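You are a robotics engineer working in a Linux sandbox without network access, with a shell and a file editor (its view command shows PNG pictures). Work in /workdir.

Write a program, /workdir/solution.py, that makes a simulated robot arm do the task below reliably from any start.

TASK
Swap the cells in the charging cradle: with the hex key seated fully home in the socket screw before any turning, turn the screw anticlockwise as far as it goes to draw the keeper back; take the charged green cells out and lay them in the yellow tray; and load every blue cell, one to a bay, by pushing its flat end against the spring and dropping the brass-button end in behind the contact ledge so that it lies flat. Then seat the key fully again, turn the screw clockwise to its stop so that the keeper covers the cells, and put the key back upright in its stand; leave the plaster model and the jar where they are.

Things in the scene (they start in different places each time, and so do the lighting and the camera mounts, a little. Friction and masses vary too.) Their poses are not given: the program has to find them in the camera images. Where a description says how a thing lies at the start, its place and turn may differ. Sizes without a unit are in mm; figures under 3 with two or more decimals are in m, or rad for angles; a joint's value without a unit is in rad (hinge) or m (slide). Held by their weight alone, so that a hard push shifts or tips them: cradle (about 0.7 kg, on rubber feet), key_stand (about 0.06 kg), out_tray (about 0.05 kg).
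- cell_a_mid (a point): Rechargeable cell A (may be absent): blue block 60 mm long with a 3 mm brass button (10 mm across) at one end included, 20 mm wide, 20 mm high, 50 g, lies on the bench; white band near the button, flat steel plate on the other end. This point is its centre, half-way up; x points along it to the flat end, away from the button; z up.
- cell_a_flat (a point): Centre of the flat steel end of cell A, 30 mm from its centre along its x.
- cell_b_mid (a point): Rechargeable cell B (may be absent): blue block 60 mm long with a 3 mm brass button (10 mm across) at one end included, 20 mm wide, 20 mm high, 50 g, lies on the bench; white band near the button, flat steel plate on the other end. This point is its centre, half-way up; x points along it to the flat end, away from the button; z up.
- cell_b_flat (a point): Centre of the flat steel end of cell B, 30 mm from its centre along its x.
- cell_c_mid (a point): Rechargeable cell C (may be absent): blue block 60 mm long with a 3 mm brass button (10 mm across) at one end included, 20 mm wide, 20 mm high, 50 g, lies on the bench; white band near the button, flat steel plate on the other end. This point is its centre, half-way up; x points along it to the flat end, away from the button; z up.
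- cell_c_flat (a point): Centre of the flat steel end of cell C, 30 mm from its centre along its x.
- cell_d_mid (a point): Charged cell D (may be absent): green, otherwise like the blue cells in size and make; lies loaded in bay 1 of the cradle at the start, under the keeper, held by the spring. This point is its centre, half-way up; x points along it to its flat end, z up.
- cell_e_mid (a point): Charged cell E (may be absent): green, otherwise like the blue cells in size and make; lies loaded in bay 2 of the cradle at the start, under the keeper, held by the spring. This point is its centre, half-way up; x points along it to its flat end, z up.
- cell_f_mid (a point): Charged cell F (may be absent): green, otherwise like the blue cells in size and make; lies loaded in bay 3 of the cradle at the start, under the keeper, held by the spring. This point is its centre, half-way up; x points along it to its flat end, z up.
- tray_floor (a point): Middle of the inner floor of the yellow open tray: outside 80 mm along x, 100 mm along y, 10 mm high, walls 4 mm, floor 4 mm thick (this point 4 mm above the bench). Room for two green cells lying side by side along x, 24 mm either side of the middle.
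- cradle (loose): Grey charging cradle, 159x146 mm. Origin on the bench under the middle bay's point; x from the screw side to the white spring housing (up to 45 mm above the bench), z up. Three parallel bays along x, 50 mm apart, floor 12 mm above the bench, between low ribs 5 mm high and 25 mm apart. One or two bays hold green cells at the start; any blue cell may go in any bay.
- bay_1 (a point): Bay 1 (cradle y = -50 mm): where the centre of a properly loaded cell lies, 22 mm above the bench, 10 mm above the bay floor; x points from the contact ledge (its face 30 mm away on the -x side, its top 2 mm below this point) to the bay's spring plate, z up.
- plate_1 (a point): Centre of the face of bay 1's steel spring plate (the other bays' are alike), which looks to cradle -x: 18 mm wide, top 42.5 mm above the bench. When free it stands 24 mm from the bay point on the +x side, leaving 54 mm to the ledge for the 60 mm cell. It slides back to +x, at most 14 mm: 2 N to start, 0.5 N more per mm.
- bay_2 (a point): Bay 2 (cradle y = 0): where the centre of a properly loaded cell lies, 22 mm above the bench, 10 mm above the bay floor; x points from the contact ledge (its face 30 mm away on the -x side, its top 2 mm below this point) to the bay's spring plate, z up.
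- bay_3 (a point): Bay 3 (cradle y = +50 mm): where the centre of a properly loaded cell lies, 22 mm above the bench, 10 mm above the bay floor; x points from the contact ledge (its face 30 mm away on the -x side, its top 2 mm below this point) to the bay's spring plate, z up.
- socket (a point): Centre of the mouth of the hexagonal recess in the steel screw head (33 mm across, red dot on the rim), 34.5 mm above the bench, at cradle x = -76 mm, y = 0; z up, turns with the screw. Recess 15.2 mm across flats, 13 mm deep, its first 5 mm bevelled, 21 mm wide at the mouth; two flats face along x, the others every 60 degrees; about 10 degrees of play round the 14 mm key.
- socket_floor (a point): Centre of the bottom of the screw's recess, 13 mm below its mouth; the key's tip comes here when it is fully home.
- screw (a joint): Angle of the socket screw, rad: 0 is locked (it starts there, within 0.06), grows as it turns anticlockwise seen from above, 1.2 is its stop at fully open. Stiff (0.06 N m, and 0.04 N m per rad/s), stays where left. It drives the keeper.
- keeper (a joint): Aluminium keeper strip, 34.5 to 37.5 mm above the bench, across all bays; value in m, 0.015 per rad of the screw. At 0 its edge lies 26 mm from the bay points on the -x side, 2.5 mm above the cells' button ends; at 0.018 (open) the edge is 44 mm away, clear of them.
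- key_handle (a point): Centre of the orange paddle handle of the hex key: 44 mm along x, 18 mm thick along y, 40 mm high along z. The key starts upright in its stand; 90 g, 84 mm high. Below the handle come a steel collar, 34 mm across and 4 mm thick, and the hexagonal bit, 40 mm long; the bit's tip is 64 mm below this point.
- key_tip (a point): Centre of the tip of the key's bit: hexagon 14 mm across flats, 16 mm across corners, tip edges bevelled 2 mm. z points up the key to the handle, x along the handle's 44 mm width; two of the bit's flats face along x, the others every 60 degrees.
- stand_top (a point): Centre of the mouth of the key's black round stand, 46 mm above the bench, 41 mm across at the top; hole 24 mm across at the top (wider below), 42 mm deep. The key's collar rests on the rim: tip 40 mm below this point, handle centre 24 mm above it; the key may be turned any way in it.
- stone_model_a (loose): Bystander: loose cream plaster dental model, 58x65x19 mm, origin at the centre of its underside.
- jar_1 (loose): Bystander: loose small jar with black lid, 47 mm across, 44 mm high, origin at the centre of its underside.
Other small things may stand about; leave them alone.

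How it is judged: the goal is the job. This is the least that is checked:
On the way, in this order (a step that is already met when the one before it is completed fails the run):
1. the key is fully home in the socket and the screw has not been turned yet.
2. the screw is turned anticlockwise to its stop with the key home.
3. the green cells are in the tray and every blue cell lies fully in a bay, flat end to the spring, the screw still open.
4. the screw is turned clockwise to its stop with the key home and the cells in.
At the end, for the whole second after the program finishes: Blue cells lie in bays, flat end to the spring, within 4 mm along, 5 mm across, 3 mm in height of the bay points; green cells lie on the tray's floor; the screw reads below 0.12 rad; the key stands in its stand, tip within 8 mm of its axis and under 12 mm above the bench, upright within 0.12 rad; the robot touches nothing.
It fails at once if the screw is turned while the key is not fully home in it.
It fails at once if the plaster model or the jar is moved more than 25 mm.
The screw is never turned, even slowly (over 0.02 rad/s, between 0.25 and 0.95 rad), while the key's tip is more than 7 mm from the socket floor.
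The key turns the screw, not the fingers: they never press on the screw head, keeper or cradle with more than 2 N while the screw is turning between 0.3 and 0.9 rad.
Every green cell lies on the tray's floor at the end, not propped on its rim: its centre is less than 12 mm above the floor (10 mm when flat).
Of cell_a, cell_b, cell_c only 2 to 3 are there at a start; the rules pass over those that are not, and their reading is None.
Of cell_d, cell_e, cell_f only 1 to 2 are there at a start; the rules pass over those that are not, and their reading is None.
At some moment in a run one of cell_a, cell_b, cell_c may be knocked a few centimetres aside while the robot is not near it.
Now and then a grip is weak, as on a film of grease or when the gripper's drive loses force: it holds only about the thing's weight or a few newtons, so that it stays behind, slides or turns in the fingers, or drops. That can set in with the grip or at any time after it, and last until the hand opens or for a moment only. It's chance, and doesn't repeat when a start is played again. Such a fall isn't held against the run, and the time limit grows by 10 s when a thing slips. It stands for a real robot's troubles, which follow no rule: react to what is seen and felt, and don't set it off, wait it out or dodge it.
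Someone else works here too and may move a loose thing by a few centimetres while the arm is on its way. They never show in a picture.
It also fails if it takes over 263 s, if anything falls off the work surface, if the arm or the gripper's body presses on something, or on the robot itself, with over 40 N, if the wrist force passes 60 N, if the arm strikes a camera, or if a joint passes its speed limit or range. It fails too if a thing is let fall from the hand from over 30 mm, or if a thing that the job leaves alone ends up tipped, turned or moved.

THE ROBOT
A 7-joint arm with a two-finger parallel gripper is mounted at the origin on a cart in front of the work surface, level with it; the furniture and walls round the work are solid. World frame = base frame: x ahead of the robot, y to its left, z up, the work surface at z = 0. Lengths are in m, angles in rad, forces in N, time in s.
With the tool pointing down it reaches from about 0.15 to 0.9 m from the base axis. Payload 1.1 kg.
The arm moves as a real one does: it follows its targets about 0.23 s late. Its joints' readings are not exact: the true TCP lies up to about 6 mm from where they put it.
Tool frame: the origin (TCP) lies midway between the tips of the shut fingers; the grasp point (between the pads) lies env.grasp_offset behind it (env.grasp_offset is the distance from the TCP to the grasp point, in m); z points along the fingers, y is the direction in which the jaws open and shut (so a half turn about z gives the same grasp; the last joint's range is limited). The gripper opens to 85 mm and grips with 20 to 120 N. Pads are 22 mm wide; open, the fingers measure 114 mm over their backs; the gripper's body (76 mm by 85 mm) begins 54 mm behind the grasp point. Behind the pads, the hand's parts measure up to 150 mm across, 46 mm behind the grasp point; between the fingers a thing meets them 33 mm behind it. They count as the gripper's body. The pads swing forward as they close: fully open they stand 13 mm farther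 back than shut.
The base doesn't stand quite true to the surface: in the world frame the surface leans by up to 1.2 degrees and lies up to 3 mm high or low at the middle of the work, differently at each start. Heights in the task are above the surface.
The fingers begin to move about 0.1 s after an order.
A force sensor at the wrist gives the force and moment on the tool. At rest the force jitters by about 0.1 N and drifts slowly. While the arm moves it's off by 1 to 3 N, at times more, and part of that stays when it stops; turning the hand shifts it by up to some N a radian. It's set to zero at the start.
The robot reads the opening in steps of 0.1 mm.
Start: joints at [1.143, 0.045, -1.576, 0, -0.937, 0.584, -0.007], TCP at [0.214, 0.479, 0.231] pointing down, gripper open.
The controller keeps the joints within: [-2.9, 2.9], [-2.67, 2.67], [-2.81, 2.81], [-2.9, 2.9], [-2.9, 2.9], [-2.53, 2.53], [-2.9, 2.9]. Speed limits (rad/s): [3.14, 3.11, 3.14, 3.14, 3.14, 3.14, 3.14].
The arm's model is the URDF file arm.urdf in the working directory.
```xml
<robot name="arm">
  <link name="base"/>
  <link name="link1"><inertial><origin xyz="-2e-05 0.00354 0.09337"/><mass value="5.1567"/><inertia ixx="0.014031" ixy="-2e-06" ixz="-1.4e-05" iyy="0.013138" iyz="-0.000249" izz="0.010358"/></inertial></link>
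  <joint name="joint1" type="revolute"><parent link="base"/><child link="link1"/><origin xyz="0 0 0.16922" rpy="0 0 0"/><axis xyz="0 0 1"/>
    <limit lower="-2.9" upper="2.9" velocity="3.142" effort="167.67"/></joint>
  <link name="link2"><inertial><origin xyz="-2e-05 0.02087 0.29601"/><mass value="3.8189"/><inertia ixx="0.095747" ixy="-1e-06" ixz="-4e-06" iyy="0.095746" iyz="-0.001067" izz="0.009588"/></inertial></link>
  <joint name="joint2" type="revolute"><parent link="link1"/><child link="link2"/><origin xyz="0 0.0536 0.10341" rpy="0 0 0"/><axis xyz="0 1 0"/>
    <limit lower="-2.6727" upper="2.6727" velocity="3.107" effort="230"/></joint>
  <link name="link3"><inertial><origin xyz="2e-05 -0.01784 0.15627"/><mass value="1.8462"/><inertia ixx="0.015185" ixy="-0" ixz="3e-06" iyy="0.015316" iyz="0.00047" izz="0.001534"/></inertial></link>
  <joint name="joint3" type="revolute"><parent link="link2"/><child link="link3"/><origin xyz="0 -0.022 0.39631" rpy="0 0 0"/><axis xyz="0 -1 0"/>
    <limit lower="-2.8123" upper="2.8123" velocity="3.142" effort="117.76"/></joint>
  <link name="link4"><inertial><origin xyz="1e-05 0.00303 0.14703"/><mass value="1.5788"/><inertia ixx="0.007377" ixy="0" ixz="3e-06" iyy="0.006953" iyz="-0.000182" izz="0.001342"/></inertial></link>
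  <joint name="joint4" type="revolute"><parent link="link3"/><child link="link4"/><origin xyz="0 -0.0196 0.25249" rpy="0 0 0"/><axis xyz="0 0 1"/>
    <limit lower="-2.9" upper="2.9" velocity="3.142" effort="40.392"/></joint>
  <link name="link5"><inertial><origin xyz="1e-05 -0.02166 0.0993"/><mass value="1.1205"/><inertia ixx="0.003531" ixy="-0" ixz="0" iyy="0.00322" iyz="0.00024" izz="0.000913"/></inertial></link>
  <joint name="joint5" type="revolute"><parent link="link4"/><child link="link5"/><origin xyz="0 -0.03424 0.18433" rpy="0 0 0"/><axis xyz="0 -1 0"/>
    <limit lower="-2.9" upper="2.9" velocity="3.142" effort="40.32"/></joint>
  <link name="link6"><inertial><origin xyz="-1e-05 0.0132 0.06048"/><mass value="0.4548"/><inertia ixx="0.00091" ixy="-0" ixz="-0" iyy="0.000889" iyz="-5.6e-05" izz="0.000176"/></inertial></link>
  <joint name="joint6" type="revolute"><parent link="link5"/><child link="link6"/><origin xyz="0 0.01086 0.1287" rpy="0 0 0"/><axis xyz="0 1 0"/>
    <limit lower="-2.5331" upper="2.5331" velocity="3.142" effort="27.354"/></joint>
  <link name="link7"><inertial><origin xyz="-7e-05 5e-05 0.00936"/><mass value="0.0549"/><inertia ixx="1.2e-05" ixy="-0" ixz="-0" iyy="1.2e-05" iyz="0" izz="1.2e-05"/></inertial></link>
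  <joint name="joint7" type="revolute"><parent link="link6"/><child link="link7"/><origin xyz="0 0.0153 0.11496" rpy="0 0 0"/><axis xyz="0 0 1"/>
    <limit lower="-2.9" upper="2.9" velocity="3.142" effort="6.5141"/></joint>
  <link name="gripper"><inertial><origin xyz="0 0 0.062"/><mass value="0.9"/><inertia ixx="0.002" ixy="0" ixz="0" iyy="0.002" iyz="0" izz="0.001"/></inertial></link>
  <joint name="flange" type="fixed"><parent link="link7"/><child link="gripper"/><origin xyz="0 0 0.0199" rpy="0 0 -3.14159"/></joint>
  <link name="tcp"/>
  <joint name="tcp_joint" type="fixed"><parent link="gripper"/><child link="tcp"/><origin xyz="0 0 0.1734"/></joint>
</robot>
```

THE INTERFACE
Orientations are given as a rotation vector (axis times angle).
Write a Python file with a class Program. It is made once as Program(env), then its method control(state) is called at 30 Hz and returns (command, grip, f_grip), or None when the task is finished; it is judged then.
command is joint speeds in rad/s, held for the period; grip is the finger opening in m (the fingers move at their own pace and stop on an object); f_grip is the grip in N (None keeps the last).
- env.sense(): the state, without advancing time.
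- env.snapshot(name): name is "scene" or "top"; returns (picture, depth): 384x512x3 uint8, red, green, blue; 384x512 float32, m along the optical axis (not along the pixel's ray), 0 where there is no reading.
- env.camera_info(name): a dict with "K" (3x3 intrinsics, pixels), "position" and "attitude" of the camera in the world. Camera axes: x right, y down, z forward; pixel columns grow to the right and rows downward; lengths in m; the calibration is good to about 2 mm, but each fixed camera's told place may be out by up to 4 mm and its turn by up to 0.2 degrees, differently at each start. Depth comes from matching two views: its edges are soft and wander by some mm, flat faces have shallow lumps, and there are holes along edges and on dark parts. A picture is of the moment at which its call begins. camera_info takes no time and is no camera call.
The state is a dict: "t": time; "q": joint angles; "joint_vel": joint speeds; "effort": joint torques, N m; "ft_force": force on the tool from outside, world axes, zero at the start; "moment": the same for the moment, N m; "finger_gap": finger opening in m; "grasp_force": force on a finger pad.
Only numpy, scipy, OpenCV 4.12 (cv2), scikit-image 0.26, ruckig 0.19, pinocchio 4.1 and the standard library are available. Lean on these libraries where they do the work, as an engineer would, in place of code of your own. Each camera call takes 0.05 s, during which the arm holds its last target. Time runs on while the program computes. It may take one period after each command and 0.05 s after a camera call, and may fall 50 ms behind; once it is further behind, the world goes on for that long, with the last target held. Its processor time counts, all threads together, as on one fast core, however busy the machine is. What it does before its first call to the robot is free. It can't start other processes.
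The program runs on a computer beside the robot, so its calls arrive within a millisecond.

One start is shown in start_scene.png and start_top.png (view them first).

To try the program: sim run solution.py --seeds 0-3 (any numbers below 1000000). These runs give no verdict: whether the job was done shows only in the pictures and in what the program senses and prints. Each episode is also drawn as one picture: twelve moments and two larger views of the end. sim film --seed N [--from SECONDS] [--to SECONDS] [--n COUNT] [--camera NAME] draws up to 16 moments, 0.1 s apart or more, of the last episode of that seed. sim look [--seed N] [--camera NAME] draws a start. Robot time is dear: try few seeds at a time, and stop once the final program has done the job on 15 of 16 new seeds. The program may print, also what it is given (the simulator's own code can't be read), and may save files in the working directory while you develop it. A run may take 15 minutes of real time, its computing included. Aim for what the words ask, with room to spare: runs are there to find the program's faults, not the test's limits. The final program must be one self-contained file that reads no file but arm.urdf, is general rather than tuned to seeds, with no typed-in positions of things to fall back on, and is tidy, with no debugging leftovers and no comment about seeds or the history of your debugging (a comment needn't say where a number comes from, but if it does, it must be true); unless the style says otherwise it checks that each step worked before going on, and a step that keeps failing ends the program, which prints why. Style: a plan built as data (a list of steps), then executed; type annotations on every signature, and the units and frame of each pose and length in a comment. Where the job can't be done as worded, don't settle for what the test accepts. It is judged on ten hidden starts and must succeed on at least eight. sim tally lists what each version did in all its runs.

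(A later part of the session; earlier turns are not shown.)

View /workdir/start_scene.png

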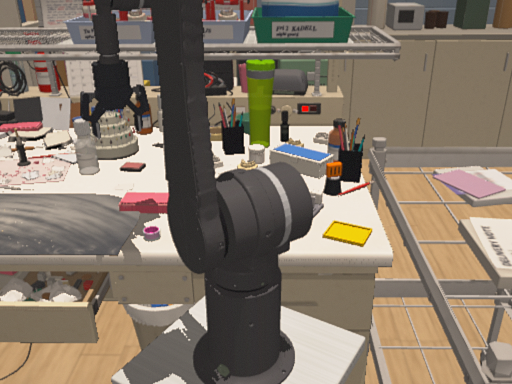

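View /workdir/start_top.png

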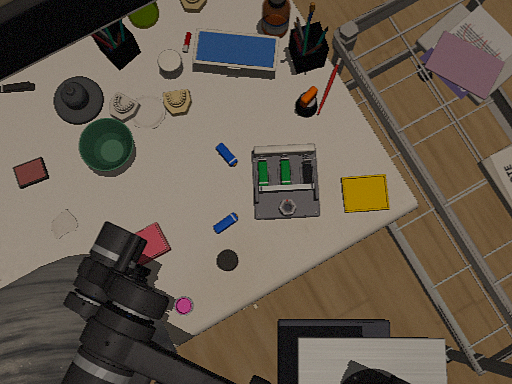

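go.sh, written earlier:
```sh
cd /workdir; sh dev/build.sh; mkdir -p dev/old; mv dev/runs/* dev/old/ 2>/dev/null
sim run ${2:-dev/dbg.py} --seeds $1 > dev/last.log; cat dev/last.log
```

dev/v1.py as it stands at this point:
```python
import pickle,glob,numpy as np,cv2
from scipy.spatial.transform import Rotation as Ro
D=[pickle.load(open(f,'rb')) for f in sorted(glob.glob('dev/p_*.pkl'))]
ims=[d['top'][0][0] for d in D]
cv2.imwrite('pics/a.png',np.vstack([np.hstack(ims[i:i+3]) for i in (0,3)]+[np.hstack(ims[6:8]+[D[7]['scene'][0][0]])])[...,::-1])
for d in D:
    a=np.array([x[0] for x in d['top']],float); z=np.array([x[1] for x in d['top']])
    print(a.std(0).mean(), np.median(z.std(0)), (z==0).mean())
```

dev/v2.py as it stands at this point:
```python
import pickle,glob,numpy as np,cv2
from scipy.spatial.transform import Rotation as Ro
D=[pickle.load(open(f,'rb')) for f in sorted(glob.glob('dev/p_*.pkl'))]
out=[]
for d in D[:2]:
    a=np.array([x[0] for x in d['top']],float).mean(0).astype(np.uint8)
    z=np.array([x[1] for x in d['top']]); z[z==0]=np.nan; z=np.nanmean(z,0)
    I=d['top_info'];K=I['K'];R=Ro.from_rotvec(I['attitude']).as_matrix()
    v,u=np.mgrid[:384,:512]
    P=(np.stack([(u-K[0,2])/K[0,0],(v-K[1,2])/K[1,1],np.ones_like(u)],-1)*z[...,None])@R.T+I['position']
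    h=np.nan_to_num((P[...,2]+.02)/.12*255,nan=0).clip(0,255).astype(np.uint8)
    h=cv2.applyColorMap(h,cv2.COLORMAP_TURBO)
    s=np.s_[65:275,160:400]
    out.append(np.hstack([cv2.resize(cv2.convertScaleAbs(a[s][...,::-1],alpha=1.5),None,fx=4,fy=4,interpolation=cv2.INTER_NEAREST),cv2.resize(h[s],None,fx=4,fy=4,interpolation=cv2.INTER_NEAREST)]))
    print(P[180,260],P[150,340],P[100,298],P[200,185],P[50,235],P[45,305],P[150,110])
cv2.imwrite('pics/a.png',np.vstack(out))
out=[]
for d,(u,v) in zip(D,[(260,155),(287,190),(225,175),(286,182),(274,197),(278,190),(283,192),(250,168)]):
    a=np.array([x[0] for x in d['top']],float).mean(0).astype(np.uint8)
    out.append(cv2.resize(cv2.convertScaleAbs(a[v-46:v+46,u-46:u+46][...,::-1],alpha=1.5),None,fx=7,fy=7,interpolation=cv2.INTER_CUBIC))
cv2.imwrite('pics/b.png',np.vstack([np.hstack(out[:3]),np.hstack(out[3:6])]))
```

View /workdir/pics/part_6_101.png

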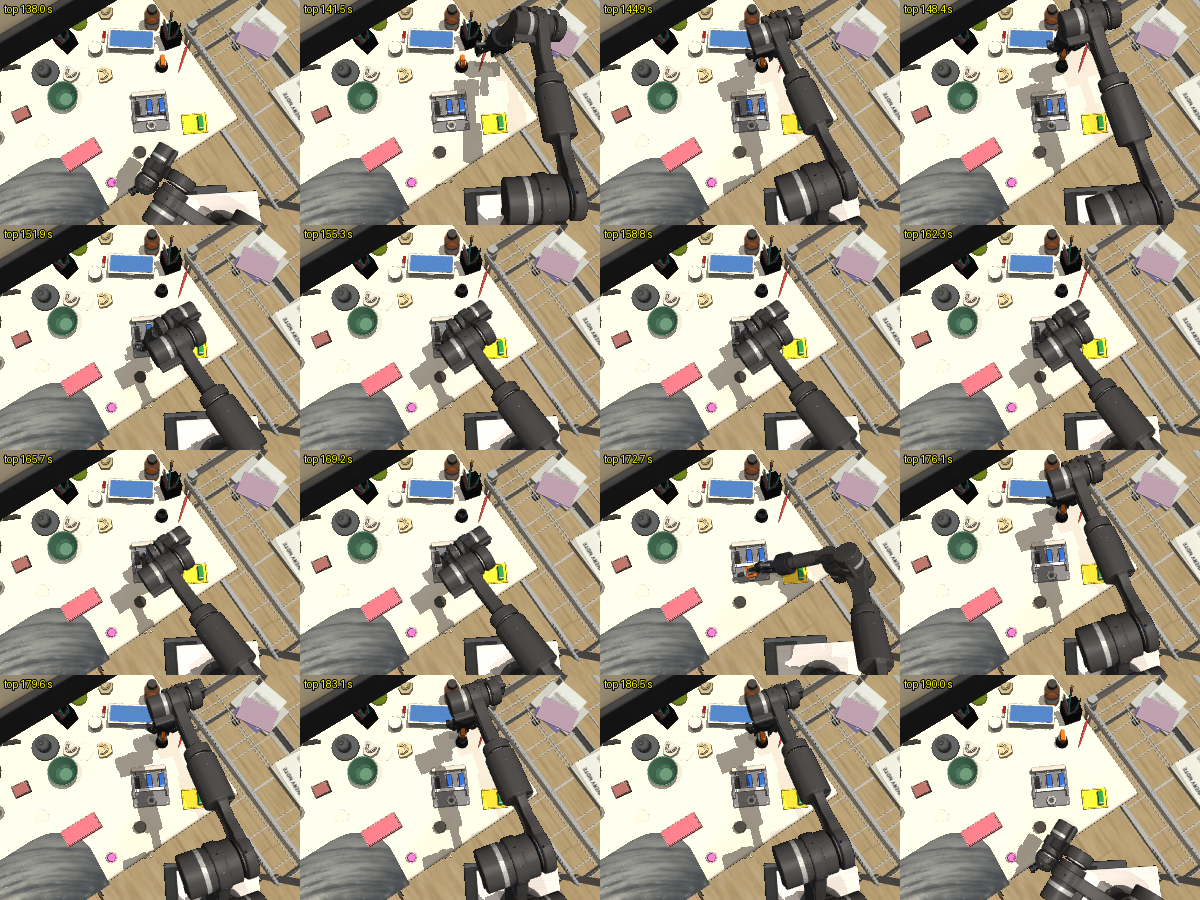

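```bash
cd /workdir; cat > dev/ends.py <<'E'
import sys,glob,cv2,numpy as np
ims=[]
for s in sys.argv[1:]:
    f=max(glob.glob('pics/film_*_%s.png'%s),key=lambda f:int(f.split('_')[1]))
    o=cv2.resize(cv2.imread(f)[735:1035,170:490],None,fx=2.5,fy=2.5,interpolation=cv2.INTER_CUBIC)
    cv2.putText(o,s,(5,30),0,1,(0,0,255),2); ims.append(o)
ims+=[ims[0]*0]*(len(ims)%2)
cv2.imwrite('pics/a.png',np.vstack([np.hstack(ims[i:i+2]) for i in range(0,len(ims),2)]))
E
python dev/ends.py 100 101 102 103; sh dev/go.sh 101; grep -E "peck|stow|stop|shift|socket|grip|stand moved|tips" dev/runs/*.txt
```

View /workdir/pics/a.png

```text
seed 101: ran (161.27 s, 5.28 s of it while the program computed)
  peaks (forces smoothed over 0.04 s; joint_speed as a share of its limit): {'wrist_N': 25.34, 'joint_speed': 0.73}; upsets: ['cell_a knocked at 28.5 s']
  printed:
    dev/runs/1799229868554
       1.5 s  match the arm to the camera
      13.3 s  open the keeper
      50.3 s  lay green cell 1 in the tray
      66.1 s  load blue cell 1
      72.0 s    the cell was hemmed in and has to be taken afresh
      80.1 s  load blue cell 1
     101.2 s  load blue cell 2
     121.9 s  shut the keeper
     159.2 s  finished
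seed 101 drawn, picture: /workdir/pics/film_71_101.png
1 run
        10.1 tips [0.0015, -0.0008] 0.9184
        10.1 tips [0.0015, -0.0008] 0.9375
        10.1 shift [0.416, 0.354, 0.0, 0.0, 0.0, 0.0] [1.4709, -0.822, -0.6587]
        25.3 grip orange [-0.8591, -1.1734, 0.0061] 0.8345
        30.5 peck [0.4693, 0.5516, 1.1781] [-1.0907, -0.8713, 8.0019]
        34.6 stop 0.0082 0.0746 0.0998 [0.259, 0.1251, 1.1641]
        35.8 socket error [-0.3035, -0.3421, 0.0]
        39.1 grip orange [-1.0443, -0.4035, -0.0083] 0.8686
        39.1 stand moved [-0.2354, 0.0422]
        46.0 stow [0.5341, 0.3514, -0.9169]
        88.4 grip blue [-0.5476, -0.5056, -0.0315] 0.7905
        109.2 grip blue [-0.3081, -1.5308, -0.0433] 0.7857
        133.9 grip orange [-0.7167, -1.3155, -0.0037] 0.7259
        139.1 peck [0.3991, 0.4898, 1.1259] [-1.3201, -1.2645, 7.1326]
        143.4 stop 0.0041 0.0818 0.1079 [0.224, 0.0968, 1.0951]
        144.6 socket error [-0.0756, -0.3313, 0.0]
        148.0 grip orange [-1.4768, -0.1386, -0.006] 0.8434
        148.0 stand moved [-0.235, 0.1415]
        154.9 stow [0.5255, 0.4639, -0.8578]
```

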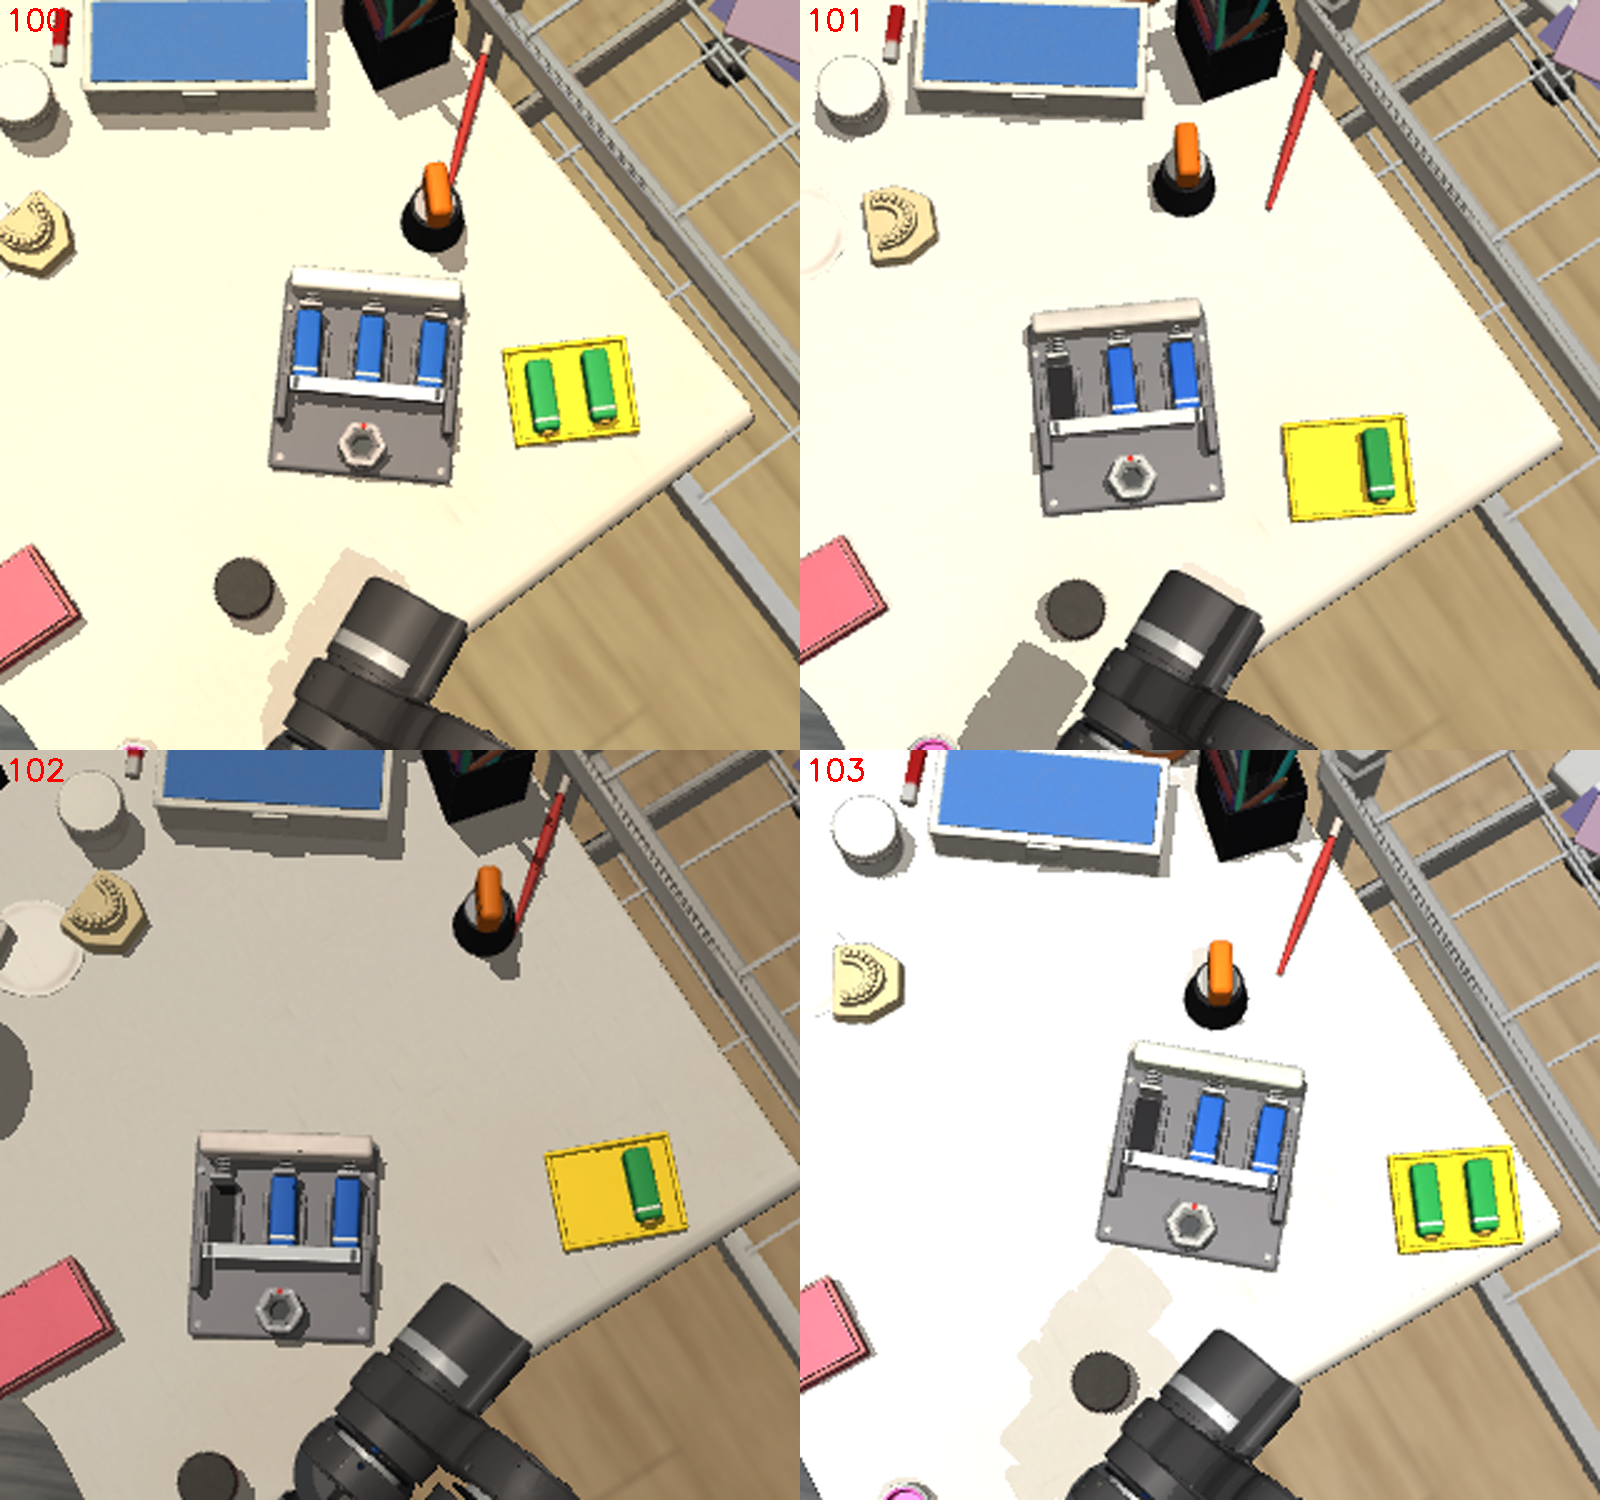

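```bash
cd /workdir; md5sum solution.py; sim run solution.py --seeds 104-107 | tee dev/final_b.log; python dev/ends.py 104 105 106 107
```

View /workdir/pics/a.png

```text
5e85ffee334dca4f9ab07bdb247af216  solution.py
seed 104: ran (160.41 s, 5.83 s of it while the program computed)
  peaks (forces smoothed over 0.04 s; joint_speed as a share of its limit): {'wrist_N': 26.67, 'joint_speed': 0.73}; upsets: ['cell_b knocked at 27.2 s']
  printed:
       1.6 s  match the arm to the camera
      12.6 s  open the keeper
      48.2 s  lay green cell 1 in the tray
      64.9 s  lay green cell 2 in the tray
      80.2 s  load blue cell 1
     101.0 s  load blue cell 2
     122.3 s  shut the keeper
     158.3 s  finished
seed 105: ran (171.56 s, 5.47 s of it while the program computed)
  peaks (forces smoothed over 0.04 s; joint_speed as a share of its limit): {'wrist_N': 24.65, 'joint_speed': 0.73}; upsets: ['out_tray was moved 29 mm at 15.0 s', 'cell_a knocked at 27.3 s']
  printed:
       1.4 s  match the arm to the camera
      12.9 s  open the keeper
      50.7 s  lay green cell 1 in the tray
      67.2 s  lay green cell 2 in the tray
      82.5 s  load blue cell 1
     103.6 s  load blue cell 2
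     131.4 s  shut the keeper
     169.5 s  finished
seed 106: ran (158.12 s, 5.44 s of it while the program computed)
  peaks (forces smoothed over 0.04 s; joint_speed as a share of its limit): {'wrist_N': 24.43, 'joint_speed': 0.73}; upsets: ['cell_b knocked at 42.2 s']
  printed:
       1.6 s  match the arm to the camera
      12.8 s  open the keeper
      49.6 s  lay green cell 1 in the tray
      65.5 s  load blue cell 1
      88.2 s  load blue cell 2
      94.2 s    the load slipped out of the fingers
      97.2 s  load blue cell 2
     119.1 s  shut the keeper
     156.2 s  finished
seed 107: ran (165.03 s, 6.42 s of it while the program computed)
  peaks (forces smoothed over 0.04 s; joint_speed as a share of its limit): {'wrist_N': 26.14, 'joint_speed': 0.73}; upsets: ['cell_b knocked at 48.0 s']
  printed:
       1.6 s  match the arm to the camera
      13.1 s  open the keeper
      47.7 s  lay green cell 1 in the tray
      63.6 s  load blue cell 1
      85.9 s  load blue cell 2
     107.4 s  load blue cell 3
     128.6 s  shut the keeper
     162.9 s  finished
seed 104 drawn, picture: /workdir/pics/film_75_104.png
seed 105 drawn, picture: /workdir/pics/film_75_105.png
seed 106 drawn, picture: /workdir/pics/film_75_106.png
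seed 107 drawn, picture: /workdir/pics/film_75_107.png
4 run
```

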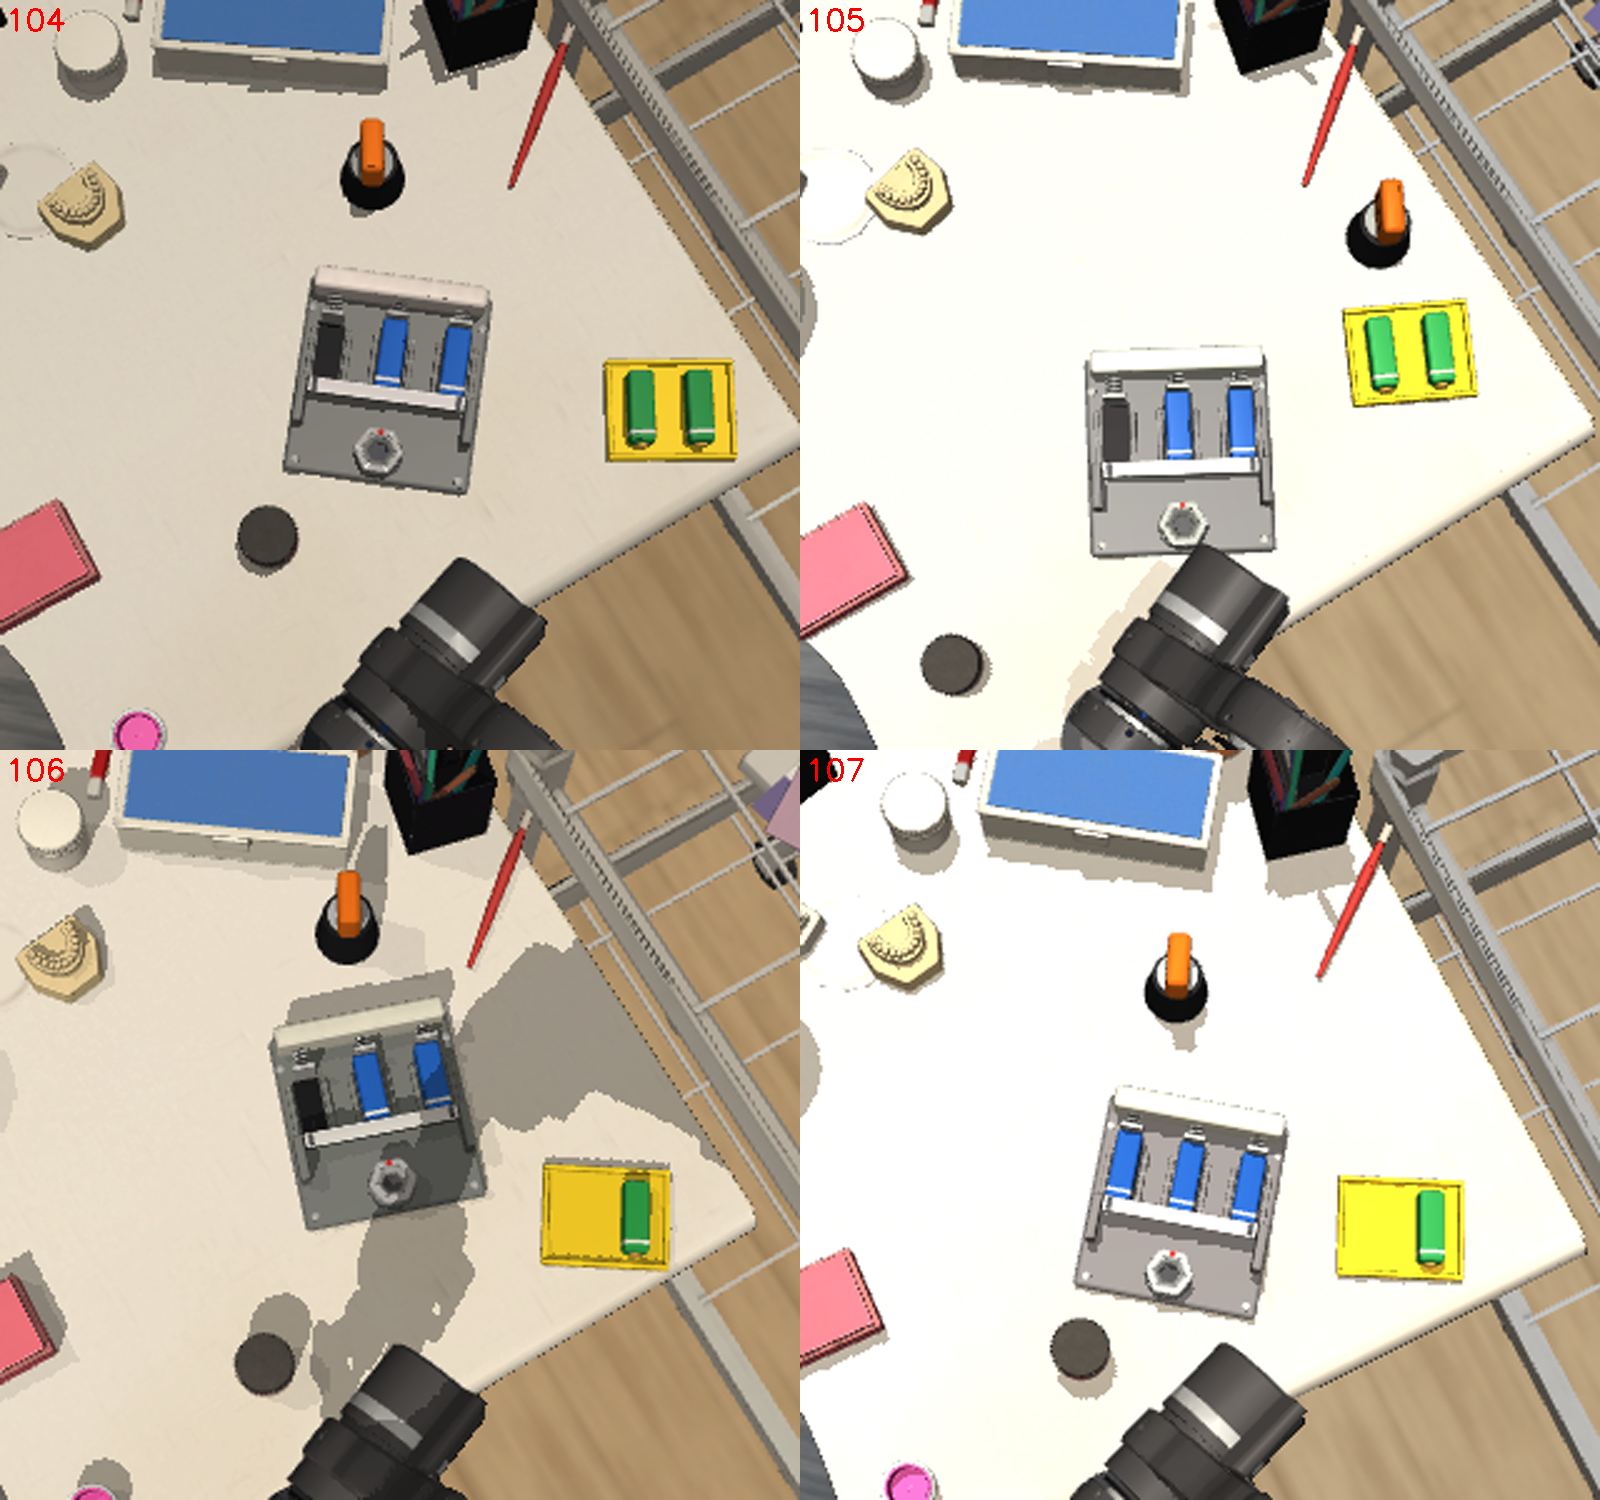

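```bash
cd /workdir; cat > dev/wide.py <<'E'
import sys,glob,cv2,numpy as np,re
log=''.join(open(f).read() for f in sorted(glob.glob('dev/final_*.log')))
ims=[]
for s in sys.argv[1:]:
    f=re.findall(r'seed %s drawn, picture: (\S+)'%s,log)[-1]
    o=cv2.imread(f)[675:,:600].copy()
    cv2.putText(o,s,(5,30),0,1,(0,0,255),2); ims.append(o)
ims+=[ims[0]*0]*(-len(ims)%3)
cv2.imwrite('pics/b.png',np.vstack([np.hstack(ims[i:i+3]) for i in range(0,len(ims),3)]))
E
sim run solution.py --seeds 108-111 | tee dev/final_c.log; python dev/ends.py 108 109 110 111; python dev/wide.py $(seq 100 111)
```

View /workdir/pics/a.png

View /workdir/pics/b.png

```text
seed 108: ran (164.64 s, 5.66 s of it while the program computed)
  peaks (forces smoothed over 0.04 s; joint_speed as a share of its limit): {'wrist_N': 23.82, 'joint_speed': 0.73}; upsets: ['out_tray was moved 27 mm at 15.7 s', 'cell_b knocked at 50.5 s']
  printed:
       1.6 s  match the arm to the camera
      13.5 s  open the keeper
      51.4 s  lay green cell 1 in the tray
      67.8 s  lay green cell 2 in the tray
      83.9 s  load blue cell 1
     105.1 s  load blue cell 2
     126.5 s  shut the keeper
     162.6 s  finished
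seed 109: ran (161.73 s, 5.72 s of it while the program computed)
  peaks (forces smoothed over 0.04 s; joint_speed as a share of its limit): {'wrist_N': 23.05, 'joint_speed': 0.73}
  printed:
       1.5 s  match the arm to the camera
      14.4 s  open the keeper
      48.2 s  lay green cell 1 in the tray
      63.4 s  lay green cell 2 in the tray
      78.6 s  load blue cell 1
     102.7 s  load blue cell 2
     125.7 s  shut the keeper
     159.6 s  finished
seed 110: ran (171.83 s, 5.92 s of it while the program computed)
  peaks (forces smoothed over 0.04 s; joint_speed as a share of its limit): {'wrist_N': 26.58, 'joint_speed': 0.73}; upsets: ['cell_b knocked at 47.0 s']
  printed:
       1.6 s  match the arm to the camera
      12.9 s  open the keeper
      50.2 s  lay green cell 1 in the tray
      65.9 s  load blue cell 1
      88.8 s  load blue cell 2
     110.9 s  load blue cell 3
     132.1 s  shut the keeper
     169.7 s  finished
seed 111: ran (161.37 s, 5.48 s of it while the program computed)
  peaks (forces smoothed over 0.04 s; joint_speed as a share of its limit): {'wrist_N': 26.25, 'joint_speed': 0.73}; upsets: ['cell_b knocked at 12.0 s']
  printed:
       1.6 s  match the arm to the camera
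      13.2 s  open the keeper
      49.0 s  lay green cell 1 in the tray
      65.4 s  load blue cell 1
      71.6 s    the cell was hemmed in and has to be taken afresh
      80.1 s  load blue cell 1
     102.0 s  load blue cell 2
     123.2 s  shut the keeper
     159.3 s  finished
seed 108 drawn, picture: /workdir/pics/film_79_108.png
seed 109 drawn, picture: /workdir/pics/film_79_109.png
seed 110 drawn, picture: /workdir/pics/film_79_110.png
seed 111 drawn, picture: /workdir/pics/film_79_111.png
4 run
```

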